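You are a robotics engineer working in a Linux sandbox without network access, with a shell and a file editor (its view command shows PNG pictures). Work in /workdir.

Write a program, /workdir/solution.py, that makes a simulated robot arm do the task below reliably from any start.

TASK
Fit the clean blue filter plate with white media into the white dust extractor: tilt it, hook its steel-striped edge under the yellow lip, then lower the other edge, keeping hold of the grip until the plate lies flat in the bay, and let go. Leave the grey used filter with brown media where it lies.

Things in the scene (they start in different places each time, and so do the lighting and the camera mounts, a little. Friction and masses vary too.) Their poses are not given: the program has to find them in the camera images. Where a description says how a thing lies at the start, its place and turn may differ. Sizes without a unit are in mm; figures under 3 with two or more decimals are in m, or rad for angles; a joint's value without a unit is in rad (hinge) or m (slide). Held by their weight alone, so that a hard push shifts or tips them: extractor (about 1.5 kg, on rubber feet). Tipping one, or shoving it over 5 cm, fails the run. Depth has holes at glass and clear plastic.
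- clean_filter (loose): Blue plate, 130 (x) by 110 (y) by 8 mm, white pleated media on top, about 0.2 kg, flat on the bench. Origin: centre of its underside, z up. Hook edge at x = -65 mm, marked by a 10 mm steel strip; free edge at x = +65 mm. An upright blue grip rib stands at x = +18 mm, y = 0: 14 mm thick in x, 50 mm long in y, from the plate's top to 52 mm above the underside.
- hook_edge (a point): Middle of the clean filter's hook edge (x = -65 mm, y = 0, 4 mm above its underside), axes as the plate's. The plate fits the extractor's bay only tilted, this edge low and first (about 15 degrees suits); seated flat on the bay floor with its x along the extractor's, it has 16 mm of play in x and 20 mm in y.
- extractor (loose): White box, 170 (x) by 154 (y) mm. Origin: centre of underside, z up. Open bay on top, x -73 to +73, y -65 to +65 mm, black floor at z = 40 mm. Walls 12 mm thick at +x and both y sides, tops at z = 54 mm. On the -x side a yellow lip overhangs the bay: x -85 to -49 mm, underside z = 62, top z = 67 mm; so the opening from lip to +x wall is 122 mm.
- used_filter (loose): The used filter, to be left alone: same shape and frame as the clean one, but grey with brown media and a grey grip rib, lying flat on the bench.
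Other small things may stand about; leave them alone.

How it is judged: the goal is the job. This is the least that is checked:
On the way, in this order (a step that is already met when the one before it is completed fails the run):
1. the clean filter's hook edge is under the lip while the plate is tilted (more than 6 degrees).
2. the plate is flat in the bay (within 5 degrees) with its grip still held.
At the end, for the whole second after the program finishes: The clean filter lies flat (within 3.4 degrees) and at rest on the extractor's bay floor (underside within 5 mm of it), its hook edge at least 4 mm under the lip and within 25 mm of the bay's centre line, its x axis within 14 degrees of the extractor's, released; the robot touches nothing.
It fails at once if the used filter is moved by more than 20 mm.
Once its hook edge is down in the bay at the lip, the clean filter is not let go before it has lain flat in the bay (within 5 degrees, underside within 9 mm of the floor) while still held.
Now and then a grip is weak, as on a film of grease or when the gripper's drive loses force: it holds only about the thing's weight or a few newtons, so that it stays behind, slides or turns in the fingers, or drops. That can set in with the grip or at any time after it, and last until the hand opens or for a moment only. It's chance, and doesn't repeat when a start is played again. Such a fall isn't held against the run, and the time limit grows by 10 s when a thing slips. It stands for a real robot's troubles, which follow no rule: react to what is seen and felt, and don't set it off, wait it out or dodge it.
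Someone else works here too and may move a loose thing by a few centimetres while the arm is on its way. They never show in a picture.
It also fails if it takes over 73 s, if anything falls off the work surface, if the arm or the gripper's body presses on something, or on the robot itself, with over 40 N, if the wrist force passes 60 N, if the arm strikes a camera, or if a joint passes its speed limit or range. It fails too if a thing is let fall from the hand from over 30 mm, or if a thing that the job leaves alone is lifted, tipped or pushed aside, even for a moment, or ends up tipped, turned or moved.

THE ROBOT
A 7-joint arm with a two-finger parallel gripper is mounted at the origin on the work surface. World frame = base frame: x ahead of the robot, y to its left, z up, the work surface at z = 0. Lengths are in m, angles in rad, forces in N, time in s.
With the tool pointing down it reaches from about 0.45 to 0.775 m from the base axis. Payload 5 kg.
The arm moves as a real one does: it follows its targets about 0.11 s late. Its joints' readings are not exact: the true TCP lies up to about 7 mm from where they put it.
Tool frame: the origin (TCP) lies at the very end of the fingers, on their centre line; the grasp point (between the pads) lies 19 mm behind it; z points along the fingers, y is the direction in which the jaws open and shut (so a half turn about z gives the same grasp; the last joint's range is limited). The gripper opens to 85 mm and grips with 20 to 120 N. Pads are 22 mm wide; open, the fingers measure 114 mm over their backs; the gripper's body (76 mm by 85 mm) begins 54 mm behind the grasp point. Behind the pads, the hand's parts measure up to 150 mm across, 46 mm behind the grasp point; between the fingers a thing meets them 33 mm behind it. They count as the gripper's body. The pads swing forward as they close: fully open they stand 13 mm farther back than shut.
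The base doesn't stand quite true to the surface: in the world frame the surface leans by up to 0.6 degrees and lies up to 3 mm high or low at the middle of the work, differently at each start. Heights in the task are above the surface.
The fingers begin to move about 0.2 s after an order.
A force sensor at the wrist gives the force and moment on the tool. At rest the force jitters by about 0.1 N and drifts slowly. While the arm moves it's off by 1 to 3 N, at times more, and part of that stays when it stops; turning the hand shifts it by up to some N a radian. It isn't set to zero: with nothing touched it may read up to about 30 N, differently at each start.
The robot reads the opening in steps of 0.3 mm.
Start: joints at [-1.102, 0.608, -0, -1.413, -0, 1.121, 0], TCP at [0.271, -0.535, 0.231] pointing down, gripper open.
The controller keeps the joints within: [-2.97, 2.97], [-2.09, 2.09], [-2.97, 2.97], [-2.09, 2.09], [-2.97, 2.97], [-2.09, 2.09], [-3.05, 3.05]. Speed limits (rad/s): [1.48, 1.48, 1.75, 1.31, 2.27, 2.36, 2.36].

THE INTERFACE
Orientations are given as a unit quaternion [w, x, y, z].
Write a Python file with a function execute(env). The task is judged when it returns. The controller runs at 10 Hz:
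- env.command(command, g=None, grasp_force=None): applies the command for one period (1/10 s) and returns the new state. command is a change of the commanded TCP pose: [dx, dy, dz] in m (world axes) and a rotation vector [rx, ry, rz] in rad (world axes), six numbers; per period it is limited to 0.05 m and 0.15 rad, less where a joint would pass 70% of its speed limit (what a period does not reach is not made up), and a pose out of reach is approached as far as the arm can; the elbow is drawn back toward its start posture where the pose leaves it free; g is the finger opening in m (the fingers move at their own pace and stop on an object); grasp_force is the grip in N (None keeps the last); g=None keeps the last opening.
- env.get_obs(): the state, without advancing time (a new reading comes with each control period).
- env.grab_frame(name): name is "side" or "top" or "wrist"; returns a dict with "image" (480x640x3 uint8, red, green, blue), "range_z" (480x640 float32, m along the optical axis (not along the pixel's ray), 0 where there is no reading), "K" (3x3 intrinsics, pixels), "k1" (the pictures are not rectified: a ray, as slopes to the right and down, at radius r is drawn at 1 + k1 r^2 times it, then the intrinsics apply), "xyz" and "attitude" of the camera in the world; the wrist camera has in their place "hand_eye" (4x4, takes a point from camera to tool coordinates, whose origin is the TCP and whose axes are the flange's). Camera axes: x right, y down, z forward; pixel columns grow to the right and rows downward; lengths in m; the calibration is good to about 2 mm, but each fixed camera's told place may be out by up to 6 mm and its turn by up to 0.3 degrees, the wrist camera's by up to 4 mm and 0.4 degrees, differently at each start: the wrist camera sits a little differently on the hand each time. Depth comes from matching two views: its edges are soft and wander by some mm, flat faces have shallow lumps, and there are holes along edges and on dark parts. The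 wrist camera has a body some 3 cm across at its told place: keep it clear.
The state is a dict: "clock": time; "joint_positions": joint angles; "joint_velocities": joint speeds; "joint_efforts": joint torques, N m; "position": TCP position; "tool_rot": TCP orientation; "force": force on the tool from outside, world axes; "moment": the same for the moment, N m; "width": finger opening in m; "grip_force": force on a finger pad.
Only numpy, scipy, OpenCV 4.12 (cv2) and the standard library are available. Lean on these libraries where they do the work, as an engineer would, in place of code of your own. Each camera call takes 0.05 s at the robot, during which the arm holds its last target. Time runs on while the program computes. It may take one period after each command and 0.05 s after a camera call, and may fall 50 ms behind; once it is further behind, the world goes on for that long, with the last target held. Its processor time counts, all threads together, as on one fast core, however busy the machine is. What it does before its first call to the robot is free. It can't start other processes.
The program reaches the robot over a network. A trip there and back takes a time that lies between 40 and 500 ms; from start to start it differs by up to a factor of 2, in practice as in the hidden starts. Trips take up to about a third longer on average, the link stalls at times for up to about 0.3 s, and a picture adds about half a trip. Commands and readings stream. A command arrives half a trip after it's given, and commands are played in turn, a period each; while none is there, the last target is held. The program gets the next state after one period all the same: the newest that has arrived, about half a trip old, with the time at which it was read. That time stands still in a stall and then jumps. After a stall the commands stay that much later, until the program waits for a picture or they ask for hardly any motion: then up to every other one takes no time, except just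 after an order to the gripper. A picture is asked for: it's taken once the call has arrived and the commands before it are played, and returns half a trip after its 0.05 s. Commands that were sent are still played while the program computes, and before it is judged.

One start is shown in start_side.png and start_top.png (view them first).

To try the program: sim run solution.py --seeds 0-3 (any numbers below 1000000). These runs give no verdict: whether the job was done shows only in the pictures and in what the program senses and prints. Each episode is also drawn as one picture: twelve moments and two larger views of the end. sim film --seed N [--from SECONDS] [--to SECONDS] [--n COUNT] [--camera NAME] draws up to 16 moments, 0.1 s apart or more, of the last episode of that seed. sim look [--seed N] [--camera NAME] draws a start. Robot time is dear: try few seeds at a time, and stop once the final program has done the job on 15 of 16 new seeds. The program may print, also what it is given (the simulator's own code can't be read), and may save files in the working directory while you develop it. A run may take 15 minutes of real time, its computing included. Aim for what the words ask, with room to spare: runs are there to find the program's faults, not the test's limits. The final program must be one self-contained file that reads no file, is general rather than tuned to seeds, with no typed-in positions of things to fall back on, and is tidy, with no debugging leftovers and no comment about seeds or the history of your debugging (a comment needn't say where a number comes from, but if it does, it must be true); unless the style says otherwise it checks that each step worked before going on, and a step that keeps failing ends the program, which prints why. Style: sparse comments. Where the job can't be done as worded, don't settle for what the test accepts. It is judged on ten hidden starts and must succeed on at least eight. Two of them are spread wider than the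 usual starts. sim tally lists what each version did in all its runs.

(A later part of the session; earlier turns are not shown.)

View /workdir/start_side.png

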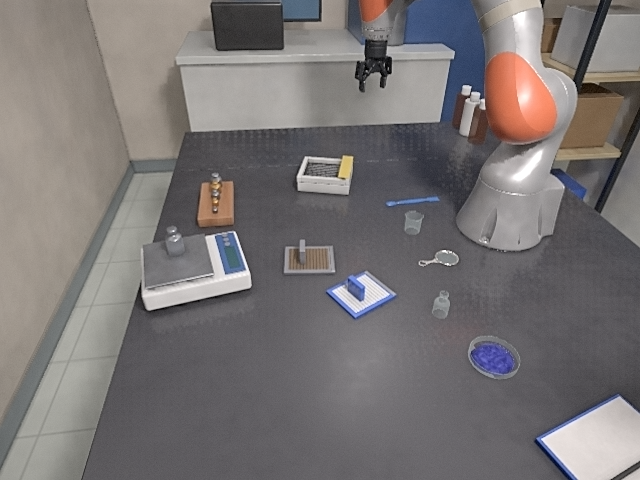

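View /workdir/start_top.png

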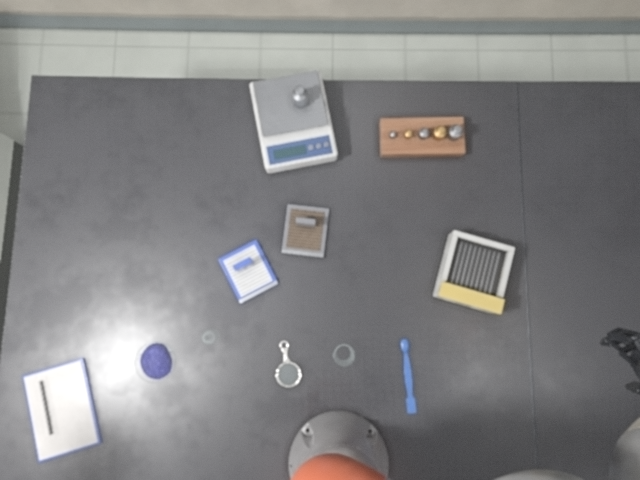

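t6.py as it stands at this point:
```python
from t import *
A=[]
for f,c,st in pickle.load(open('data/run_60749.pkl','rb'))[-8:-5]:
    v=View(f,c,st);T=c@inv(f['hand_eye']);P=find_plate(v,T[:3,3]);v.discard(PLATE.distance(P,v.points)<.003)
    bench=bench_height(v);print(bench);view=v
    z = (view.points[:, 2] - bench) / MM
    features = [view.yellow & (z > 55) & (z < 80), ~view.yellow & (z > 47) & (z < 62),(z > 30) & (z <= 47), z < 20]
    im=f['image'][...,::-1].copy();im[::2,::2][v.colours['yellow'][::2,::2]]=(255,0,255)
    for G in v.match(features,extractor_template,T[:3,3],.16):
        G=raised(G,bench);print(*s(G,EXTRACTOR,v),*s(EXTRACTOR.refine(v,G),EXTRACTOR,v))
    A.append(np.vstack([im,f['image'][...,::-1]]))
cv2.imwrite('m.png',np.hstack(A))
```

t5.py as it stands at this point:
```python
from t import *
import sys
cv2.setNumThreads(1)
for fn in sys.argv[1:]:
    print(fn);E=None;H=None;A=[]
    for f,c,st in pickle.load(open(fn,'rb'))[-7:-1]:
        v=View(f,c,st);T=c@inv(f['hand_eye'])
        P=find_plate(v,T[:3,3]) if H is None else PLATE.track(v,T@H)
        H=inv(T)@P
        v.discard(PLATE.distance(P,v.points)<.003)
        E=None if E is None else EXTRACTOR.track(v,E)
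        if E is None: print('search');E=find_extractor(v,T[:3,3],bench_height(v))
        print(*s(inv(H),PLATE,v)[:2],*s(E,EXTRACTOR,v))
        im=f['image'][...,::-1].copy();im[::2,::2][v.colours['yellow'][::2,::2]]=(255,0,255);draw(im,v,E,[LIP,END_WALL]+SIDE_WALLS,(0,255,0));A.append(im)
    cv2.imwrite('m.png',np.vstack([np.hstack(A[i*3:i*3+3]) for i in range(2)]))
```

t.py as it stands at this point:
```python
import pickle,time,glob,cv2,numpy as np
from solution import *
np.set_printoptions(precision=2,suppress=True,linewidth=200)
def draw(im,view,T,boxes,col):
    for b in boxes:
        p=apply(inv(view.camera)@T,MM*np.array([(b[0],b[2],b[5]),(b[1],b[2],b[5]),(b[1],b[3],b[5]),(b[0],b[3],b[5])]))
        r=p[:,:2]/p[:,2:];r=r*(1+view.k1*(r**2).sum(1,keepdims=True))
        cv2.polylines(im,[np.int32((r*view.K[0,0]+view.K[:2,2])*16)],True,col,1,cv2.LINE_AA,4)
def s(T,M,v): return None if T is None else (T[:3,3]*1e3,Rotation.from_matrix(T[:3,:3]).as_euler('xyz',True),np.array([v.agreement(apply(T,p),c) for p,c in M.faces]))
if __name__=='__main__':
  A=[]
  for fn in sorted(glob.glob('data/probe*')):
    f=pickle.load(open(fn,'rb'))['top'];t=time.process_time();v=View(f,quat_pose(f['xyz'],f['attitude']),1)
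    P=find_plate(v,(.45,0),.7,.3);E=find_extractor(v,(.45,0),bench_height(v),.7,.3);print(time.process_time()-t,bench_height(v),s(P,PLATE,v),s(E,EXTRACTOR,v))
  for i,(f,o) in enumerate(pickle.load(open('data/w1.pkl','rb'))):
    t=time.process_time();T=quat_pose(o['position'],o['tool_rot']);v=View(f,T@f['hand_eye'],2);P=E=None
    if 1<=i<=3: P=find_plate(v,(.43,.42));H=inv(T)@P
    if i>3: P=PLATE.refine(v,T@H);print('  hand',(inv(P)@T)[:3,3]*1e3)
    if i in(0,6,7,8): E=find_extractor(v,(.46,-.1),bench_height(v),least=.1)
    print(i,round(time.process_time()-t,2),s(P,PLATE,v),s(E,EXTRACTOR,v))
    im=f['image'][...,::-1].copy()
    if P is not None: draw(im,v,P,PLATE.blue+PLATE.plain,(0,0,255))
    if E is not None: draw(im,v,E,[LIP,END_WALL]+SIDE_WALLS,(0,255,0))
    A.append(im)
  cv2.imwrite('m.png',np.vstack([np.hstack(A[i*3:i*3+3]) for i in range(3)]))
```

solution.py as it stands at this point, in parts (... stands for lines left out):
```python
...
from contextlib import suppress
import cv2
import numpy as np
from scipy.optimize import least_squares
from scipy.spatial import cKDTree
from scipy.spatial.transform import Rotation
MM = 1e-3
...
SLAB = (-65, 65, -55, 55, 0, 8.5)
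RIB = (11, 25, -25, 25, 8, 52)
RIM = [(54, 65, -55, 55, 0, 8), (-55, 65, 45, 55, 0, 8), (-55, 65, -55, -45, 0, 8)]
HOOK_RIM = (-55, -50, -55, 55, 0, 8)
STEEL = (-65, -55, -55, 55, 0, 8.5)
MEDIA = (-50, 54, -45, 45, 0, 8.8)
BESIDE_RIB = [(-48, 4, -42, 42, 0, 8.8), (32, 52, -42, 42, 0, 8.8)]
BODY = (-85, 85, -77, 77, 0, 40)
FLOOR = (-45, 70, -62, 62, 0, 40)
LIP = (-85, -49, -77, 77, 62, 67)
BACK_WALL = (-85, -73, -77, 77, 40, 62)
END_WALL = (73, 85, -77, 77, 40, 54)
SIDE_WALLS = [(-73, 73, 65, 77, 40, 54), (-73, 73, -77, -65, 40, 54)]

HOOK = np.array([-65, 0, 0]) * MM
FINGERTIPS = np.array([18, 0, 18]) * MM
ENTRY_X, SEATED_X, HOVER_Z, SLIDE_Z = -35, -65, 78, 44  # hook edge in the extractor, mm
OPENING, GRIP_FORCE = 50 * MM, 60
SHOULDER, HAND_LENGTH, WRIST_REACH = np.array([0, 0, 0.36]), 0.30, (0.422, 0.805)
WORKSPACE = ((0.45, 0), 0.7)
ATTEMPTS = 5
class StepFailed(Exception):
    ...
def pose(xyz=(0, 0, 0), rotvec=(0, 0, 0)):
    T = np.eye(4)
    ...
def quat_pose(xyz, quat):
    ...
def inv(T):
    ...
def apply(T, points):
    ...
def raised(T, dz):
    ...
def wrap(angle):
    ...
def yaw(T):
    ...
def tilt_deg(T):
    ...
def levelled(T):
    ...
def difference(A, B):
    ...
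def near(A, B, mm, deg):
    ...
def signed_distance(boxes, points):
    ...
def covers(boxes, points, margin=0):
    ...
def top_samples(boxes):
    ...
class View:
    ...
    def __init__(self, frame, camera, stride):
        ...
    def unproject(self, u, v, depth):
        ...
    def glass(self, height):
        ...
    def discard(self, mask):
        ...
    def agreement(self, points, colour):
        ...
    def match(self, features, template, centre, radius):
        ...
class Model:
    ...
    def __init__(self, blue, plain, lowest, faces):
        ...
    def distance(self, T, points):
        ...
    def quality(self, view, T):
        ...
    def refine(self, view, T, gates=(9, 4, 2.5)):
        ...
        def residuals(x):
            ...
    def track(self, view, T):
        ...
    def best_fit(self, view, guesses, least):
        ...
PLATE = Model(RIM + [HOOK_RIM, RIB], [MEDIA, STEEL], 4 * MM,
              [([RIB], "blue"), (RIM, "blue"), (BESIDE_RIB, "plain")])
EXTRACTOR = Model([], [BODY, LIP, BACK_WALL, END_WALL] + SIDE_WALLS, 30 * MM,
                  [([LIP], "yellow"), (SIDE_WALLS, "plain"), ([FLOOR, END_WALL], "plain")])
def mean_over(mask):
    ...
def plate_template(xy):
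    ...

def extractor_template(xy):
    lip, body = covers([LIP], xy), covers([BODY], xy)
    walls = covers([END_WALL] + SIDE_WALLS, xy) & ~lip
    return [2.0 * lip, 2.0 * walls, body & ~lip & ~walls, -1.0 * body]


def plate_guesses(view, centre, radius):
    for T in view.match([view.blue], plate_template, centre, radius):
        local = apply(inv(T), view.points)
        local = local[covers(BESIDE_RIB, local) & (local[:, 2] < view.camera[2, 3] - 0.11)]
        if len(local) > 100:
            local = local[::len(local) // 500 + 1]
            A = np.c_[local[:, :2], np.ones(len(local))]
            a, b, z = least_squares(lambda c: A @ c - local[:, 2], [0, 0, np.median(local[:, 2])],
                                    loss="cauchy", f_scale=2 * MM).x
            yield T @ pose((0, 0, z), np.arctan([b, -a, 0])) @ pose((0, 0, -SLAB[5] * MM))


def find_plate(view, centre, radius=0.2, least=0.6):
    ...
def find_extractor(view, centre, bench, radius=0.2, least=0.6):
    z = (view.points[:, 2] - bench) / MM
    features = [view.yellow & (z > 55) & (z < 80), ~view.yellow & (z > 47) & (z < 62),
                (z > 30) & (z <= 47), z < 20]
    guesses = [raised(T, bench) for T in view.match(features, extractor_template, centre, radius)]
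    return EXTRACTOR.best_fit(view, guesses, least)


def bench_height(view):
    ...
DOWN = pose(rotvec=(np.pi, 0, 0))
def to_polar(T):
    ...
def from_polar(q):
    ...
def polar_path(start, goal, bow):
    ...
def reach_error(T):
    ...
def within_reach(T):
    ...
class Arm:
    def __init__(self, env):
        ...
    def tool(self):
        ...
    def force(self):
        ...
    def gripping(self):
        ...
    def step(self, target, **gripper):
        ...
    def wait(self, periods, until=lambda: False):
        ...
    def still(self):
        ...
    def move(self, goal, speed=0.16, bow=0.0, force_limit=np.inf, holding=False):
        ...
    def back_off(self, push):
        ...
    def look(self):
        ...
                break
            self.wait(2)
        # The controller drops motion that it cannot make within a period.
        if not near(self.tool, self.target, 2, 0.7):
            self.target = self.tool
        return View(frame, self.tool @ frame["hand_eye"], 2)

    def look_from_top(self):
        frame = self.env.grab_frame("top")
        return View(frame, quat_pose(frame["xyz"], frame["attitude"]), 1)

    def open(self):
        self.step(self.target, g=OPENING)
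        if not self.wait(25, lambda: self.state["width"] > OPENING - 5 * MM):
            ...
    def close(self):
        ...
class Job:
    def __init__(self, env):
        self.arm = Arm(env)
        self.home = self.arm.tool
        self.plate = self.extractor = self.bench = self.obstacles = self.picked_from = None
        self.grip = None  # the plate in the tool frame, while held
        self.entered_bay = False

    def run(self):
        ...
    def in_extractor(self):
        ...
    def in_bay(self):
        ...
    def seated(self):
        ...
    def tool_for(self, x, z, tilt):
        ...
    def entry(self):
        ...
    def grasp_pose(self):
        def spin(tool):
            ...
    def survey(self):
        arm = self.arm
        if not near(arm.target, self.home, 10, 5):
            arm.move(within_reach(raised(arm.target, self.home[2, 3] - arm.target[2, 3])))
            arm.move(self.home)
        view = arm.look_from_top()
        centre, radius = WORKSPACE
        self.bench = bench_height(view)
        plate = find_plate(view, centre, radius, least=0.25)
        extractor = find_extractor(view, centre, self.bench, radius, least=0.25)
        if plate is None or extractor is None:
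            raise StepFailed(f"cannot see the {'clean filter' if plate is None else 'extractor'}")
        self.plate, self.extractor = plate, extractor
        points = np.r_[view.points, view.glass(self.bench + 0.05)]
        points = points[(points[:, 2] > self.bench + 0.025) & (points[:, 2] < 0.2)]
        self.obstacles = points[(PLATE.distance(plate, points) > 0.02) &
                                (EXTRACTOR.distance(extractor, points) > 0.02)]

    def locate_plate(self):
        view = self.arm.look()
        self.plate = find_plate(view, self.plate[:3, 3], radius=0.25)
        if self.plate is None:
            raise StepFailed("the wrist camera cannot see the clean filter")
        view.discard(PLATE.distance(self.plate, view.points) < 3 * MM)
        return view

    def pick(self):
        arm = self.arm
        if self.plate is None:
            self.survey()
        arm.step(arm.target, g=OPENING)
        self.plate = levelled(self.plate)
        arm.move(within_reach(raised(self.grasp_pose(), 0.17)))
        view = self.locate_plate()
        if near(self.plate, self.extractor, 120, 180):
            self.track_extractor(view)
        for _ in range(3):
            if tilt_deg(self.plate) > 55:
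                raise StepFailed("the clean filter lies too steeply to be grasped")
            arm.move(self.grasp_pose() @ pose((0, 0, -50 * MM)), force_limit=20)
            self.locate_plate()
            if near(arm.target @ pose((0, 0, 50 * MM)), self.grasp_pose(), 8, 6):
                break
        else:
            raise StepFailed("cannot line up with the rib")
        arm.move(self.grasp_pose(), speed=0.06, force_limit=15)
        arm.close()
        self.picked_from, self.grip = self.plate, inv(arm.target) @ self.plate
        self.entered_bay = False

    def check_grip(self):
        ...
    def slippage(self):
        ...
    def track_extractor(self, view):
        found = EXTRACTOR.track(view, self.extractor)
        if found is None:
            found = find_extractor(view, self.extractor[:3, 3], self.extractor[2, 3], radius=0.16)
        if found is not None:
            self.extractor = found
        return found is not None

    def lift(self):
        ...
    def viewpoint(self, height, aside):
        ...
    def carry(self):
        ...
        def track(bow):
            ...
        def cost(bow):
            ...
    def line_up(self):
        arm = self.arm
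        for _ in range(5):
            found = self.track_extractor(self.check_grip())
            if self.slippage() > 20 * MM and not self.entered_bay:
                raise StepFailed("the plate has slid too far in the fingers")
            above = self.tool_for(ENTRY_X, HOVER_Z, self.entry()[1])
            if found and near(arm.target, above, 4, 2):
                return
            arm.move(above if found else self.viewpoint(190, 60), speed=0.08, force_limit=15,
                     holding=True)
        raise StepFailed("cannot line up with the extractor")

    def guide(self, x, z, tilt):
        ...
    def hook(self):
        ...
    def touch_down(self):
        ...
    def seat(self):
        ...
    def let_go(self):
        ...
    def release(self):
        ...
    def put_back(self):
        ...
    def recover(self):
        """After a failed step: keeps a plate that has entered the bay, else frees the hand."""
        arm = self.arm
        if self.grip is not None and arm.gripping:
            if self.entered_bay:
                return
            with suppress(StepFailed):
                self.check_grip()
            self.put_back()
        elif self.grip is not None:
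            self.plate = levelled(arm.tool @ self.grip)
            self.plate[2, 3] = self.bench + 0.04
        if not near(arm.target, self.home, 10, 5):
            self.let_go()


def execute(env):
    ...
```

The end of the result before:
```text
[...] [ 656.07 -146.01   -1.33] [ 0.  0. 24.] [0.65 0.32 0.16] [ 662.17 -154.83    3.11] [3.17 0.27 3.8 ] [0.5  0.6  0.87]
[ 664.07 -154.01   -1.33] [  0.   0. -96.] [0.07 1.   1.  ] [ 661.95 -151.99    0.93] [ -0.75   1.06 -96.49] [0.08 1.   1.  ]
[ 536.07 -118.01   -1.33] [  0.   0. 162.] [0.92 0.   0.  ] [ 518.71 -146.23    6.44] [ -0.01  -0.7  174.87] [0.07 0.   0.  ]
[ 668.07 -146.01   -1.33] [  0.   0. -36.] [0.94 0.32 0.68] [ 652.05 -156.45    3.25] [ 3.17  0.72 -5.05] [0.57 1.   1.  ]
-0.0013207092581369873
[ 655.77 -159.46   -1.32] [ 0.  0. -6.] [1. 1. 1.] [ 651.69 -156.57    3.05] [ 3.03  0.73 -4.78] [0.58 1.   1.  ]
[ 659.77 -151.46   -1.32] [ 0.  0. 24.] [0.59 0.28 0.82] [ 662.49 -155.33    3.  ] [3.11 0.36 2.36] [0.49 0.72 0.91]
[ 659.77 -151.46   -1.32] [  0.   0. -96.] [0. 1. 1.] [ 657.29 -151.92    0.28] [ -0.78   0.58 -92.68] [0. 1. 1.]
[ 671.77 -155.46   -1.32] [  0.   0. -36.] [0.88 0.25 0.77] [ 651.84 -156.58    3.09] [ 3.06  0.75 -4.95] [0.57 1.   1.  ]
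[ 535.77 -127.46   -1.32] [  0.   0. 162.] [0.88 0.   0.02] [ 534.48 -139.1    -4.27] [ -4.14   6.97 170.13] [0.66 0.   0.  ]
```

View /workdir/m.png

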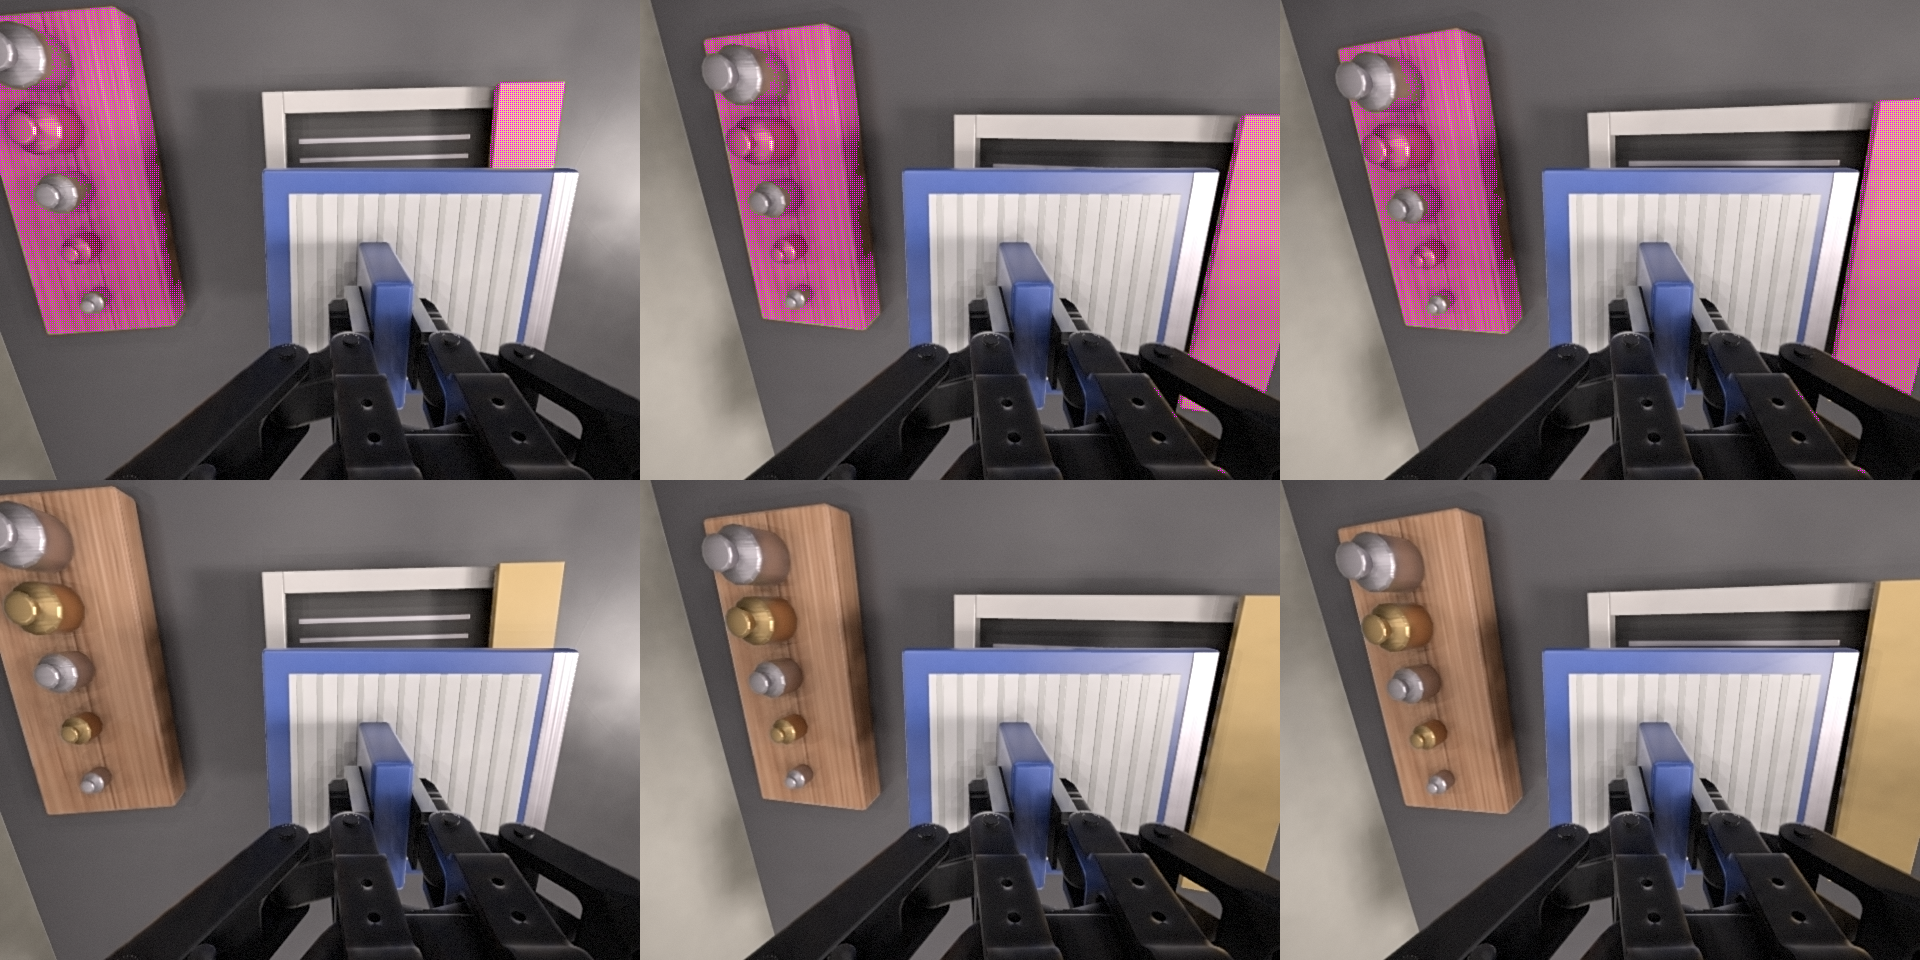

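```bash
cd /workdir; python3 - <<'E'
s=open('solution.py').read()
def rep(a,b):
    global s
    assert s.count(a)==1,a
    s=s.replace(a,b)
rep("LIP = (-85, -49, -77, 77, 62, 67)","LIP = (-85, -49, -77, 77, 50, 67)  # thickened, so that no point is fitted to its underside")
rep("~view.yellow & (z > 47) & (z < 62)","(z > 47) & (z < 61)")
open('solution.py','w').write(s)
E
export OMP_NUM_THREADS=1 OPENBLAS_NUM_THREADS=1; python3 t6.py | cut -c1-160; python3 t5.py data/run_60749.pkl
python3 - <<'E'
import cv2,numpy as np
r=[]
for i in list(range(1,13))+list(range(14,62)):
    b,g,rr=np.median(cv2.imread(f'/workdir/pics/look_{i}.png')[100:400,50:600].reshape(-1,3),0);r.append((round((b-rr)/b,2),int(g),i-(i>13)))
print(sorted(r)[:4],sorted(r)[-4:],sorted(r,key=lambda x:x[1])[:3],sorted(r,key=lambda x:x[1])[-3:])
E
cat > inj.txt <<'E'

_mv=Arm.move
CNT=[0]
def mv(self,goal,**k):
    if k.get('holding'):
        CNT[0]+=1
        if CNT[0]==WHEN:
            q=polar_path(self.target,goal,k.get('bow',0))[int(FRAC*29)]
            _mv(self,from_polar(q),speed=k.get('speed',.16))
            print('INJECTED DROP')
            self.step(self.target,g=.02);self.wait(6)
            if self.target[2,3]<.11: _mv(self,self.target@pose((0,0,-.04)))
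            self.step(self.target,g=0);self.wait(6)
    _mv(self,goal,**k)
Arm.move=mv
E
(cat solution.py dbg.txt inj.txt; echo "WHEN,FRAC=3,.5") > dev.py; sim run dev.py --seeds 10
(cat solution.py dbg.txt inj.txt; echo "WHEN,FRAC=3,.85") > dev.py; sim run dev.py --seeds 4
(cat solution.py dbg.txt inj.txt; echo "WHEN,FRAC=6,.5") > dev.py; sim run dev.py --seeds 8
```

```text
-3.478714036547759e-05
[ 654.29 -160.19   -0.03] [ 0.  0. -6.] [1. 1. 1.] [ 652.12 -159.78    1.03] [ 0.5   0.81 -4.98] [1. 1. 1.]
[ 662.29 -156.19   -0.03] [  0.   0. -96.] [0.   1.   0.99] [ 661.09 -152.52    1.15] [ -0.84   0.63 -94.73] [0. 1. 1.]
[ 658.29 -160.19   -0.03] [  0.   0. 174.] [0. 1. 1.] [ 680.26 -162.04    0.75] [ -0.59  -0.76 175.81] [0.   0.87 0.95]
[ 638.29 -172.19   -0.03] [ 0.  0. 24.] [0.4  0.23 0.96] [ 652.14 -159.78    1.03] [ 0.5   0.81 -4.98] [1. 1. 1.]
[ 658.29 -168.19   -0.03] [ 0.  0. 66.] [0.27 0.15 0.96] [ 664.48 -170.23    0.67] [ 0.84 -0.05 67.04] [0.21 0.29 0.95]
-0.0013268285081508568
[ 656.07 -162.01   -1.33] [ 0.  0. -6.] [1.   0.99 1.  ] [ 651.95 -158.5    -0.24] [ 0.09  0.74 -5.07] [1. 1. 1.]
[ 656.07 -146.01   -1.33] [ 0.  0. 24.] [0.65 0.32 0.16] [ 651.8  -158.52   -0.28] [ 0.07  0.8  -4.71] [1. 1. 1.]
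[ 664.07 -154.01   -1.33] [  0.   0. -96.] [0.07 1.   1.  ] [ 661.96 -152.01    0.89] [ -0.75   1.03 -96.51] [0.08 1.   1.  ]
[ 536.07 -118.01   -1.33] [  0.   0. 162.] [0.92 0.   0.  ] [ 518.95 -146.46    1.15] [ -0.04  -0.46 175.06] [1. 0. 0.]
[ 668.07 -146.01   -1.33] [  0.   0. -36.] [0.94 0.32 0.68] [ 651.94 -158.5    -0.23] [ 0.08  0.74 -5.14] [1. 1. 1.]
-0.0013207092581369873
[ 655.77 -159.46   -1.32] [ 0.  0. -6.] [1. 1. 1.] [ 651.85 -158.79   -0.19] [ 0.11  0.74 -4.95] [1. 1. 1.]
[ 659.77 -151.46   -1.32] [ 0.  0. 24.] [0.59 0.28 0.82] [ 651.87 -158.74   -0.15] [ 0.14  0.71 -4.62] [1. 1. 1.]
[ 659.77 -151.46   -1.32] [  0.   0. -96.] [0. 1. 1.] [ 657.29 -151.92    0.28] [ -0.78   0.58 -92.68] [0. 1. 1.]
[ 671.77 -155.46   -1.32] [  0.   0. -36.] [0.88 0.25 0.77] [ 651.85 -158.72   -0.2 ] [ 0.11  0.74 -4.91] [1. 1. 1.]
[ 535.77 -127.46   -1.32] [  0.   0. 162.] [0.88 0.   0.02] [ 523.49 -150.79    1.44] [ -0.16  -0.76 178.05] [0.93 0.   0.  ]
data/run_60749.pkl
search
[18.1   0.69 18.24] [179.89  -0.02 -91.73] [ 651.95 -158.5    -0.24] [ 0.09  0.74 -5.07] [1. 1. 1.]
[17.99  0.6  18.25] [179.88   0.02 -91.56] [ 651.8  -158.71   -0.19] [ 0.1   0.73 -4.92] [1. 1. 1.]
[17.89  0.64 18.27] [179.91   0.   -90.72] [ 651.91 -158.69   -0.37] [ 0.03  0.85 -4.89] [1.   0.99 0.98]
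[19.11  0.6  18.3 ] [179.88   0.08 -89.91] [ 651.83 -158.3    -0.4 ] [ 0.09  0.78 -5.02] [1. 1. 1.]
[19.2   0.64 18.28] [179.86   0.01 -89.81] [ 652.67 -158.71    0.07] [ 0.03  0.82 -5.01] [1.   1.   0.95]
[18.44  0.59 18.25] [179.91  -0.06 -90.05] [ 652.78 -158.97    0.01] [ 0.09  0.81 -5.02] [1.   1.   0.86]
[(np.float64(0.0), 113, 24), (np.float64(0.0), 116, 40), (np.float64(0.0), 117, 41), (np.float64(0.0), 124, 9)] [(np.float64(0.03), 125, 17), (np.float64(0.03), 127, 18), (np.float64(0.03), 127, 51), (np.float64(0.03), 136, 60)] [(np.float64(0.03), 100, 20), (np.float64(0.02), 102, 49), (np.float64(0.03), 105, 22)] [(np.float64(0.02), 131, 26), (np.float64(0.02), 135, 35), (np.float64(0.03), 136, 60)]
seed 10: ran (41.0 s, 2.07 s of it while the program computed)
  peaks (forces smoothed over 0.04 s; joint_speed as a share of its limit): {'wrist_N': 11.96, 'joint_speed': 0.49}
  printed:
    0.0 survey [-210.8  579.6   11.6    0.8  -87.7]  F [0. 0. 0.] 0 
    5.1 locate_plate [-214.8  575.8    6.     1.6  -87.6]  F [-0.3 -0.3 -0.3] 0 
    6.8 locate_plate [-215.5  575.3    5.7    1.5  -87.6]  F [-0.1 -0.3  0.3] 0 
    8.9 pick [-215.5  575.3    5.7    1.5  -87.6] [18.  0. 18.] F [-0.1 -0.1  5.3] 59 
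    10.2 lift [-215.7  577.6   25.7    1.5  -87.4] [20.5  0.1 18.2] F [-0.4 -0.1 -1.8] 58 
    INJECTED DROP
    14.2 carry [-215.7  577.6   25.7    1.5  -87.4] [20.5  0.1 18.2] F [ 0.  -0.2  0. ] 0 
    At 14.2 s: the plate slipped out of the fingers.
    17.0 locate_plate [-29.3 364.9   4.    5.7 -61.3]  F [ 0.  -0.3  0.1] 0 
    19.0 locate_plate [-28.4 364.8   4.2   5.6 -61.4]  F [-0.3 -0.5  0.1] 0 
    21.1 pick [-28.4 364.8   4.2   5.6 -61.4] [18. -0. 18.] F [-0.6 -0.7  2.6] 59 
    22.4 lift [-29.9 366.7  24.2   5.6 -60.8] [20.6 -0.3 18.2] F [-0.2 -0.5 -1.9] 59 
    25.4 carry [-29.9 366.7  24.2   5.6 -60.8] [20.6 -0.3 18.2] F [ 0.2 -0.9 -3. ] 59 
    25.9 track_extractor [-53.4 -13.4 121.2   2.1   0.1] [20.6 -0.4 18.2] F [ 0.2 -0.2 -2. ] 59 [1.0, 1.0, 0.96, 1.0, 1.0, 1.0]
    27.4 track_extractor [-30.9  -0.8  79.   15.    0.8] [20.8 -0.3 18.2] F [ 0.  -0.4 -1.8] 59 [1.0, 1.0, 1.0, 1.0, 1.0, 1.0]
    28.4 track_extractor [-34.9   0.2  78.   15.1   0. ] [20.7 -0.3 18.2] F [ 0.4 -0.2 -1.8] 59 [1.0, 1.0, 1.0, 1.0, 1.0, 1.0]
    30.6 track_extractor [-35.6   0.5  44.   14.9  -0.4] [20.6 -0.5 18.2] F [ 0.4 -0.5 -1.7] 59 [1.0, 1.0, 0.98, 1.0, 1.0, 1.0]
    32.7 track_extractor [-65.8   0.2  43.9  15.1  -0.4] [21.7 -0.4 18.2] F [ 0.2 -0.6 -2. ] 59 [1.0, 1.0, 1.0, 1.0, 0.99, 1.0]
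    35.0 track_extractor [-64.9   0.3  41.8   0.1   0.1] [21.7 -0.5 18.2] F [ 0.2 -0.6 -1.9] 58 [1.0, 1.0, 1.0, 1.0, 1.0, 1.0]
    36.7 touch_down [-64.9   0.3  41.8   0.1   0.1] [21.7 -0.5 18.2] F [-1.1 -0.3  3.4] 59 
    37.3 track_extractor [-64.7   0.3  39.9   0.   -0.3] [21.4 -0.5 18.2] F [-3.4  0.2 11.7] 60 [1.0, 0.99, 1.0, 1.0, 1.0, 1.0]
    39.5 locate_plate [-65.5  -0.3  40.1   0.   -0. ]  F [-0.1 -0.4  0. ] 0 
    Seated: hook edge at x -65.5, y -0.3, z 40.1 mm, tilt 0.0, turn -0.0 degrees.
    data/run_39238.pkl
seed 10 drawn, picture: /workdir/pics/film_12_10.png
1 run
seed 4: ran (37.19 s, 1.89 s of it while the program computed)
  peaks (forces smoothed over 0.04 s; joint_speed as a share of its limit): {'wrist_N': 9.12, 'joint_speed': 0.49}
  printed:
    0.0 survey [-280.8  302.2    0.7    1.6    4.5]  F [0. 0. 0.] 0 
    4.6 locate_plate [-282.1  299.6    5.5    0.7    5. ]  F [ 1.1  0.  -0.1] 0 
    6.3 locate_plate [-281.8  300.1    4.9    0.6    4.7]  F [ 1.   0.3 -0.1] 0 
    8.4 pick [-281.8  300.1    4.9    0.6    4.7] [18. -0. 18.] F [0.7 0.5 3.4] 59 
    9.7 lift [-282.5  299.2   24.6    0.6    5. ] [18.2  0.1 18.4] F [ 0.8  0.2 -1.7] 58 
    INJECTED DROP
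    13.2 carry [-282.5  299.2   24.6    0.6    5. ] [18.2  0.1 18.4] F [1.1 0.6 0. ] 0 
    At 13.2 s: the plate slipped out of the fingers.
    16.0 locate_plate [-39.7  63.1  59.7   0.7  -1.5]  F [0.8 0.2 0.1] 0 
    16.0 track_extractor [-36.5  60.8  55.6   0.6  -2.1]  F [0.8 0.2 0.1] 0 [1.0, 1.0, 1.0, 1.0, 0.92, 1.0]
    17.7 locate_plate [-35.7  59.   55.    0.7   0.2]  F [1.1 0.4 0.3] 0 
    19.8 pick [-35.7  59.   55.    0.7   0.2] [18.  0. 18.] F [0.5 0.7 2.5] 58 
    21.0 lift [-36.3  58.1  74.7   0.6   0.6] [18.1 -0.1 18.3] F [ 0.7  0.3 -1.8] 58 
    22.4 carry [-36.3  58.1  74.7   0.6   0.6] [18.1 -0.1 18.3] F [ 0.8 -1.1 -0.9] 58 
    23.0 track_extractor [-54.8 -13.7 119.8   0.6  -0. ] [18.2  0.2 18.4] F [ 0.9  0.5 -1.9] 58 [1.0, 1.0, 1.0, 1.0, 1.0, 1.0]
    24.6 track_extractor [-36.    0.4  78.6  15.    0.2] [18.1 -0.1 18.3] F [ 0.7  0.4 -1.6] 58 [1.0, 1.0, 1.0, 1.0, 1.0, 1.0]
    26.8 track_extractor [-36.7   0.1  44.1  14.9  -0.2] [18.  -0.1 18.3] F [ 0.6  0.4 -1.8] 58 [1.0, 0.99, 0.99, 1.0, 1.0, 1.0]
    28.9 track_extractor [-65.7  -0.1  43.7  15.   -0.1] [19.4 -0.  18.3] F [ 0.9 -0.1 -1.5] 58 [1.0, 0.96, 0.96, 1.0, 1.0, 1.0]
    31.1 track_extractor [-65.1  -0.5  42.6   0.1   0.2] [19.5  0.1 18.3] F [ 0.9  0.6 -2. ] 58 [1.0, 0.99, 1.0, 1.0, 1.0, 1.0]
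    32.9 touch_down [-65.1  -0.5  42.6   0.1   0.2] [19.5  0.1 18.3] F [-0.3  0.7  2.3] 59 
    33.5 track_extractor [-65.4   0.3  40.1   0.1  -0.4] [19.7  0.2 18.3] F [-2.6  1.1  8.2] 60 [1.0, 0.99, 1.0, 1.0, 1.0, 1.0]
    35.6 locate_plate [-65.4   0.1  40.4   0.1  -0.4]  F [ 0.9  0.1 -0.3] 0 
    Seated: hook edge at x -65.4, y 0.1, z 40.4 mm, tilt 0.1, turn -0.4 degrees.
    data/run_137200.pkl
seed 4 drawn, picture: /workdir/pics/film_13_4.png
1 run
seed 8: stopped at 73.00 s: out of time (73.0 s, 11.05 s of it while the program computed)
  peaks (forces smoothed over 0.04 s; joint_speed as a share of its limit): {'wrist_N': 5.88, 'joint_speed': 0.5}; upsets: ['clean_filter was moved 16 mm at 4.5 s']
  printed:
    0.0 survey [141.8 244.8   1.1   1.8  19.6]  F [0. 0. 0.] 0 
    3.9 locate_plate [135.2 248.1 -12.6   1.   18.6]  F [ 0.4 -0.  -0.2] 0 
    5.6 locate_plate [147.8 259.6 -11.6   1.   18.4]  F [0.3 0.1 0. ] 0 
    6.6 locate_plate [147.6 259.5 -11.4   1.   18.5]  F [0.1 0.2 0. ] 0 
    8.6 pick [147.6 259.5 -11.4   1.   18.5] [18.  0. 18.] F [-0.1 -0.2  3. ] 59 
    9.8 lift [149.  260.6   9.    1.1  18. ] [16.3  0.2 17.6] F [-0.2  0.5 -1.9] 58 
    12.2 carry [149.  260.6   9.    1.1  18. ] [16.3  0.2 17.6] F [-1.6 -0.6 -1.6] 58 
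    12.7 track_extractor [-55.   15.1 120.    0.    0. ] [16.2  0.1 17.6] F [ 0.2  0.3 -1.4] 58 [0.0, 0.13, 0.0, 1.0, 1.0, 1.0]
    15.0 track_extractor [-55.7  59.9 190.    0.    0. ] [16.3  0.2 17.6] F [ 0.2  0.2 -1.8] 58 [0.0, 0.14, 0.0, 1.0, 1.0, 1.0]
    16.4 track_extractor [-55.5  60.1 189.9   0.   -0. ] [16.3  0.1 17.6] F [ 0.2  0.1 -1.7] 58 [0.01, 0.14, 0.0, 1.0, 1.0, 1.0]
    INJECTED DROP
    At 18.8 s: the plate slipped out of the fingers.
    21.4 locate_plate [-54.4  64.5  56.7   7.   -0.7]  F [-0.3  0.1  0.1] 0 
    21.4 track_extractor [-54.4  64.5  56.7   7.   -0.7]  F [-0.3  0.1  0.1] 0 [0.0, 0.39, 0.0, 1.0, 1.0, 1.0]
    23.5 locate_plate [-54.3  63.   57.9   6.9   0. ]  F [ 0.   0.3 -0.1] 0 
    25.6 pick [-54.3  63.   57.9   6.9   0. ] [18.  0. 18.] F [-0.5  0.5  3.1] 59 
    26.8 lift [-52.5  63.4  78.1   7.   -0.3] [16.2  0.1 17.6] F [ 0.1  0.4 -1.5] 58 
    28.1 carry [-52.5  63.4  78.1   7.   -0.3] [16.2  0.1 17.6] F [-1.4 -0.6 -1.5] 58 
    28.6 track_extractor [-55.2  15.  120.    0.    0. ] [16.3  0.1 17.6] F [-0.2  0.5 -1.5] 58 [0.02, 0.08, 0.01, 1.0, 1.0, 1.0]
    30.9 track_extractor [-55.3  60.2 189.9   0.   -0.2] [16.3  0.1 17.6] F [ 0.3  0.2 -1.7] 58 [0.0, 0.14, 0.0, 1.0, 1.0, 1.0]
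    32.2 track_extractor [-55.5  59.9 189.8   0.1   0.1] [16.3  0.  17.6] F [ 0.2  0.1 -1.8] 58 [0.01, 0.16, 0.0, 1.0, 1.0, 1.0]
    33.6 track_extractor [-55.4  60.1 189.9   0.   -0. ] [16.3  0.  17.6] F [ 0.1  0.1 -1.8] 58 [0.0, 0.17, 0.01, 1.0, 1.0, 1.0]
    35.1 track_extractor [-55.2  60.1 190.    0.   -0. ] [16.1  0.1 17.6] F [ 0.1  0.1 -1.8] 58 [0.0, 0.16, 0.0, 1.0, 1.0, 1.0]
    At 35.9 s: cannot line up with the extractor.
    39.6 put_back [-54.3  63.   57.9   6.9   0. ] [16.3 -0.  17.6] F [-0.5 -0.2 -1.6] 58 
    42.7 locate_plate [-55.1  62.9  56.7   6.9   0.1]  F [ 0.3  0.  -0.3] 0 
    42.7 track_extractor [-55.1  62.9  56.7   6.9   0.1]  F [ 0.3  0.  -0.3] 0 [0.0, 0.44, 0.0, 1.0, 1.0, 1.0]
    44.8 locate_plate [-54.7  63.3  58.    7.   -0.3]  F [0.  0.2 0.3] 0 
    46.9 pick [-54.7  63.3  58.    7.   -0.3] [18. -0. 18.] F [-0.5  0.7  3.1] 59 
    48.1 lift [-53.   63.7  78.2   7.   -0.5] [16.3 -0.1 17.6] F [ 0.1  0.3 -1.4] 58 
    49.4 carry [-53.   63.7  78.2   7.   -0.5] [16.3 -0.1 17.6] F [ 0.4  0.7 -1.4] 58 
    49.9 track_extractor [-55.   14.9 120.    0.    0. ] [16.2  0.  17.5] F [ 0.1  0.7 -1.4] 58 [0.03, 0.11, 0.01, 1.0, 1.0, 1.0]
    52.2 track_extractor [-55.3  60.1 189.9   0.   -0.1] [16.3  0.  17.6] F [ 0.1  0.2 -1.3] 58 [0.01, 0.16, 0.01, 1.0, 1.0, 1.0]
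    53.5 track_extractor [-55.3  60.  189.9   0.   -0. ] [16.3  0.1 17.6] F [ 0.3  0.3 -1.4] 58 [0.01, 0.16, 0.0, 1.0, 1.0, 1.0]
    54.8 track_extractor [-55.5  59.7 189.9   0.    0.3] [16.4 -0.  17.6] F [ 0.2  0.3 -1.5] 58 [0.01, 0.16, 0.0, 1.0, 1.0, 1.0]
    56.1 track_extractor [-54.9  60.3 189.9   0.   -0.2] [16.2  0.  17.6] F [ 0.2  0.3 -1.5] 58 [0.0, 0.15, 0.0, 1.0, 1.0, 1.0]
    At 56.9 s: cannot line up with the extractor.
    60.6 put_back [-54.7  63.3  58.    7.   -0.3] [16.2  0.1 17.6] F [ 0.2  0.4 -1.8] 58 
    63.7 locate_plate [-55.9  62.9  56.8   7.    0.1]  F [ 0.4  0.  -0.2] 0 
    63.7 track_extractor [-55.9  62.9  56.8   7.    0.1]  F [ 0.4  0.  -0.2] 0 [0.0, 0.39, 0.0, 1.0, 1.0, 1.0]
    65.7 locate_plate [-55.5  63.4  58.1   7.   -0.1]  F [ 0.2  0.4 -0. ] 0 
    67.8 pick [-55.5  63.4  58.1   7.   -0.1] [18. -0. 18.] F [-0.7  0.2  3.1] 59 
    69.0 lift [-53.8  63.7  78.3   7.1  -0.5] [16.3  0.3 17.6] F [-0.1 -0.2 -1.6] 58 
    70.3 carry [-53.8  63.7  78.3   7.1  -0.5] [16.3  0.3 17.6] F [-0.6 -0.6 -1.5] 58 
    70.8 track_extractor [-55.1  15.1 119.9   0.   -0.1] [16.3  0.3 17.6] F [-0.1  0.3 -1.5] 58 [0.0, 0.1, 0.01, 1.0, 1.0, 1.0]
    data/run_2442.pkl
seed 8 drawn, picture: /workdir/pics/film_14_8.png
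1 run
```

```bash
cd /workdir; python3 - <<'E'
s=open('solution.py').read()
def rep(a,b):
    global s
    assert s.count(a)==1,a
    s=s.replace(a,b)
a=s.index("def plate_guesses");b=s.index("# Motion")
s=s[:a]+'''def fit_plane(points):
    """Robust a, b, c with z = a x + b y + c."""
    x, y, z = points[::len(points) // 600 + 1].T
    return least_squares(lambda p: p[0] * x + p[1] * y + p[2] - z, [0, 0, np.median(z)],
                         loss="cauchy", f_scale=2 * MM).x


def bench_plane(view):
    x, y, z = view.points.T
    points = view.points[(np.abs(z) < 0.03) & (x > 0.2) & (np.hypot(x, y) < 0.9)]
    return fit_plane(points) if len(points) > 100 else np.zeros(3)


def plate_guesses(view, centre, radius):
    for T in view.match([view.blue], plate_template, centre, radius):
        local = apply(inv(T), view.points)
        local = local[covers(BESIDE_RIB, local) & (local[:, 2] < view.camera[2, 3] - 0.11)]
        if len(local) > 100:
            a, b, z = fit_plane(local)
            yield T @ pose((0, 0, z), np.arctan([b, -a, 0])) @ pose((0, 0, -MEDIA[5] * MM))


def find_plate(view, centre, radius, least=0.6):
    return PLATE.best_fit(view, plate_guesses(view, centre, radius), least)


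def find_extractor(view, centre, radius, least=0.6):
    *slope, level = bench_plane(view)
    z = (view.points[:, 2] - view.points[:, :2] @ slope - level) / MM
    features = [view.yellow & (z > 55) & (z < 80), (z > 47) & (z < 61), (z > 30) & (z <= 47),
                z < 20]
    guesses = [raised(T, T[:2, 3] @ slope + level)
               for T in view.match(features, extractor_template, centre, radius)]
    return EXTRACTOR.best_fit(view, guesses, least)


'''+s[b:]
rep('''    def look_from_top(self):
        frame = self.env.grab_frame("top")''','''    def look_from(self, camera):
        frame = self.env.grab_frame(camera)''')
a=s.index("        view = arm.look_from_top()");b=s.index("        self.obstacles = points[")
s=s[:a]+'''        top = arm.look_from("top")

        def search(find, name):
            found = find(top, *WORKSPACE, least=0.3)
            if found is None:
                found = find(arm.look_from("side"), *WORKSPACE, least=0.3)
            if found is None:
                raise StepFailed(f"cannot see the {name}")
            return found

        self.plate = plate = search(find_plate, "clean filter")
        self.extractor = extractor = levelled(search(find_extractor, "extractor"))
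        self.lost, bench = False, extractor[2, 3]
        points = np.r_[top.points, top.glass(bench + 0.05)]
        points = points[(points[:, 2] > bench + 0.025) & (points[:, 2] < 0.2)]
'''+s[b:]
rep("self.plate = self.extractor = self.bench = self.obstacles","self.plate = self.extractor = self.obstacles")
rep("        self.entered_bay = False\n\n    def run","        self.lost, self.entered_bay = True, False\n\n    def run")
rep('''        self.plate = find_plate(view, self.plate[:3, 3], radius=0.25)
        if self.plate is None:
''','''        self.plate = find_plate(view, self.plate[:3, 3], radius=0.25)
        if self.plate is None:
            self.lost = True
''')
rep('''        if self.plate is None:
            self.survey()''','''        if self.lost:
            self.survey()''')
rep("self.extractor[:3, 3], self.extractor[2, 3], radius=0.16","self.extractor[:3, 3], radius=0.18")
rep("self.bench + 0.04","self.extractor[2, 3] + 0.04")
rep('''            arm.move(above if found else self.viewpoint(190, 60), speed=0.08, force_limit=15,
                     holding=True)
''','''            goal = above if found else self.viewpoint(190, 60)
            if near(arm.target, goal, 4, 2):
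                break
            arm.move(goal, speed=0.08, force_limit=15, holding=True)
        self.lost = True
''')
open('solution.py','w').write(s)
E
cat > probe.py <<'E'
import pickle
def execute(env):
    d={n:env.grab_frame(n) for n in ('top','side')}
    pickle.dump(d,open('data/probe_%d.pkl'%int(abs(env.get_obs()['force'][0])*1e4),'wb'))
E
sim run probe.py --seeds 15-34 | tail -1
cat > t7.py <<'E'
from t import *
cv2.setNumThreads(1)
def r(T,M,v): return 'NONE' if T is None else f"{np.rint(T[:3,3]*1e3)} {np.degrees(yaw(T)):.0f} t{tilt_deg(T):.0f} {s(T,M,v)[2]}"
for fn in sorted(glob.glob('data/probe*')):
  for n in ('top','side'):
    f=pickle.load(open(fn,'rb'))[n];t=time.process_time();v=View(f,quat_pose(f['xyz'],f['attitude']),1)
    P=find_plate(v,*WORKSPACE,.3);E=find_extractor(v,*WORKSPACE,.3);print(fn[11:-4],n,round(time.process_time()-t,1),r(P,PLATE,v),'|',r(E,EXTRACTOR,v))
for f,c,st in pickle.load(open('data/run_2442.pkl','rb'))[5:13]:
    v=View(f,c,st);T=c@inv(f['hand_eye']);P=find_plate(v,T[:3,3],.2);v.discard(PLATE.distance(P,v.points)<.003);print(r(find_extractor(v,T[:3,3],.18),EXTRACTOR,v))
E
OMP_NUM_THREADS=1 OPENBLAS_NUM_THREADS=1 python3 t7.py
```

```text
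20 run
10860 top 0.7 [413. 289.  -4.] -96 t1 [0.9  0.97 1.  ] | [ 566. -230.   -6.] -5 t2 [0.98 0.8  1.  ]
10860 side 0.9 NONE | [ 562. -232.   -0.] 15 t3 [0.44 0.38 0.94]
109897 top 0.8 [471. 259.   8.] 10 t2 [0.49 0.99 1.  ] | [ 697. -136.    8.] -17 t1 [0.98 0.87 0.98]
109897 side 1.0 [475. 258.   2.] 11 t1 [0.32 0.97 1.  ] | [ 699. -137.    5.] -16 t4 [0.77 0.74 0.98]
125981 top 0.8 [465. 425.   5.] -152 t0 [0.64 1.   1.  ] | [ 576. -319.    2.] -1 t2 [0.99 0.9  0.97]
125981 side 1.0 [452. 416.   0.] -152 t1 [0.64 0.87 1.  ] | [ 560. -331.   -1.] 1 t1 [0.88 0.56 0.96]
130139 top 0.8 [500. 115.  -0.] 161 t1 [0.68 1.   1.  ] | [ 629. -288.    5.] 0 t1 [0.99 0.88 0.98]
130139 side 0.9 [503. 114.  -1.] 159 t2 [0.36 0.96 1.  ] | NONE
152792 top 0.8 [547. 124.  -4.] 78 t1 [0.82 1.   1.  ] | [ 645. -215.   -7.] -6 t1 [0.92 0.74 0.98]
152792 side 0.9 NONE | [ 648. -220.    4.] -2 t1 [0.69 0.49 0.88]
158227 top 0.8 [568. 383.   3.] 114 t2 [0.78 1.   1.  ] | [ 681. -155.    9.] -14 t1 [0.93 0.81 0.98]
158227 side 0.9 [563. 382.  -2.] 115 t1 [0.7  0.99 1.  ] | [ 685. -152.   -0.] -14 t2 [0.99 0.61 0.96]
17301 top 0.7 [430. 423.   2.] 15 t1 [0.75 1.   1.  ] | [460. -96.  -0.] 15 t1 [0.86 0.83 0.98]
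17301 side 0.9 [435. 414.  -2.] 13 t1 [0.76 1.   1.  ] | [ 462. -105.   -2.] 17 t3 [0.92 0.56 1.  ]
178502 top 0.8 [540.  -7.   3.] 63 t0 [0.66 1.   1.  ] | [ 419. -257.    3.] 7 t1 [0.95 0.89 0.99]
178502 side 1.0 NONE | [ 412. -259.   -3.] 4 t3 [0.86 0.31 0.97]
22757 top 1.0 [565. 400.   5.] -15 t1 [0.58 0.83 1.  ] | [ 577. -186.   -0.] 3 t1 [0.9  0.66 0.98]
22757 side 1.0 [572. 387.   3.] -15 t1 [0.69 1.   1.  ] | [ 579. -197.   -1.] 0 t1 [0.82 0.61 0.96]
26870 top 0.7 [521.  36.  -7.] -66 t0 [0.43 1.   1.  ] | [ 521. -263.   -5.] 3 t2 [0.96 0.8  0.98]
26870 side 0.9 NONE | [ 522. -255.    9.] 1 t1 [0.79 0.35 0.99]
26873 top 1.1 NONE | [ 621. -256.   -9.] -18 t2 [0.98 0.78 0.97]
26873 side 0.9 NONE | [ 614. -253.   -7.] -19 t1 [0.92 0.66 0.96]
35514 top 1.0 [548. 324.   2.] -152 t2 [0.75 0.99 1.  ] | [ 611. -169.    1.] -7 t0 [0.97 0.62 0.99]
35514 side 0.9 [540. 330.   5.] -150 t1 [0.64 0.89 1.  ] | [ 603. -159.    2.] -10 t1 [0.83 0.77 0.97]
4541 top 1.0 [396. 239.   6.] -134 t1 [0.69 1.   1.  ] | [ 627. -187.    3.] -16 t0 [0.98 0.74 0.98]
4541 side 1.1 NONE | [ 631. -174.   -4.] -14 t1 [0.9  0.61 0.98]
49576 top 0.4 [506. 157.  -4.] -9 t1 [0.84 1.   1.  ] | [635. -50.  -4.] -17 t1 [0.97 0.94 0.99]
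49576 side 1.0 NONE | [637. -52.  -0.] -15 t2 [0.96 0.59 0.97]
50006 top 0.8 [589. 132.   3.] 51 t1 [0.6 1.  1. ] | [ 517. -337.    4.] 5 t1 [0.97 0.95 0.97]
50006 side 0.9 NONE | [ 516. -340.   -2.] 8 t4 [0.9  0.49 0.94]
50255 top 1.1 [468.  85.  11.] -41 t1 [0.64 1.   1.  ] | [ 540. -291.    9.] -8 t1 [0.98 0.72 0.98]
50255 side 1.0 NONE | [ 546. -313.   -1.] -46 t1 [0.31 0.44 0.92]
65190 top 0.7 [623. 117.  -3.] -35 t0 [0.82 1.   1.  ] | [ 637. -195.   -5.] -17 t1 [0.95 0.78 0.99]
65190 side 0.7 [621. 123.  -1.] -35 t1 [0.91 0.97 1.  ] | [ 636. -185.   -1.] -15 t2 [0.89 0.6  0.95]
65369 top 0.8 [594.  44.   1.] -37 t2 [0.7 1.  1. ] | [ 520. -341.    1.] 8 t0 [0.91 0.91 0.99]
65369 side 0.8 NONE | NONE
68747 top 1.0 NONE | [ 616. -174.    6.] -6 t1 [0.97 0.75 0.99]
68747 side 1.0 [502. 352.  -1.] -136 t2 [0.31 0.49 1.  ] | [ 624. -177.    5.] -6 t1 [0.89 0.33 0.94]
7424 top 0.8 [552. 403.   3.] -81 t1 [0.76 0.95 1.  ] | [ 500. -182.    5.] -11 t1 [0.93 0.86 0.99]
7424 side 0.9 [549. 401.  -9.] -82 t0 [0.77 0.93 1.  ] | [ 494. -183.  -10.] -11 t2 [0.9  0.76 0.97]
75346 top 0.8 [600. 145.   4.] -54 t3 [0.46 0.69 1.  ] | [ 667. -235.    4.] -16 t1 [0.96 0.89 0.98]
75346 side 0.7 NONE | [ 655. -241.   -4.] -15 t4 [0.91 0.83 0.97]
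86693 top 0.5 [388. 258. -11.] -51 t0 [0.82 1.   1.  ] | [ 523. -145.   -7.] -9 t0 [0.97 0.89 0.98]
86693 side 0.9 [383. 253. -11.] -51 t2 [0.42 0.9  1.  ] | [ 518. -150.   -9.] -11 t2 [0.94 0.76 0.97]
[ 466. -219.   -4.] 10 t1 [1. 1. 1.]
[ 465. -220.   -5.] 11 t1 [1. 1. 1.]
[ 465. -220.   -5.] 11 t1 [1. 1. 1.]
[ 465. -220.   -5.] 11 t1 [1.   1.   0.99]
[ 465. -220.   -4.] 11 t1 [1. 1. 1.]
NONE
[ 466. -218.   -4.] 11 t1 [1. 1. 1.]
[ 465. -220.   -5.] 12 t1 [1. 1. 1.]
```

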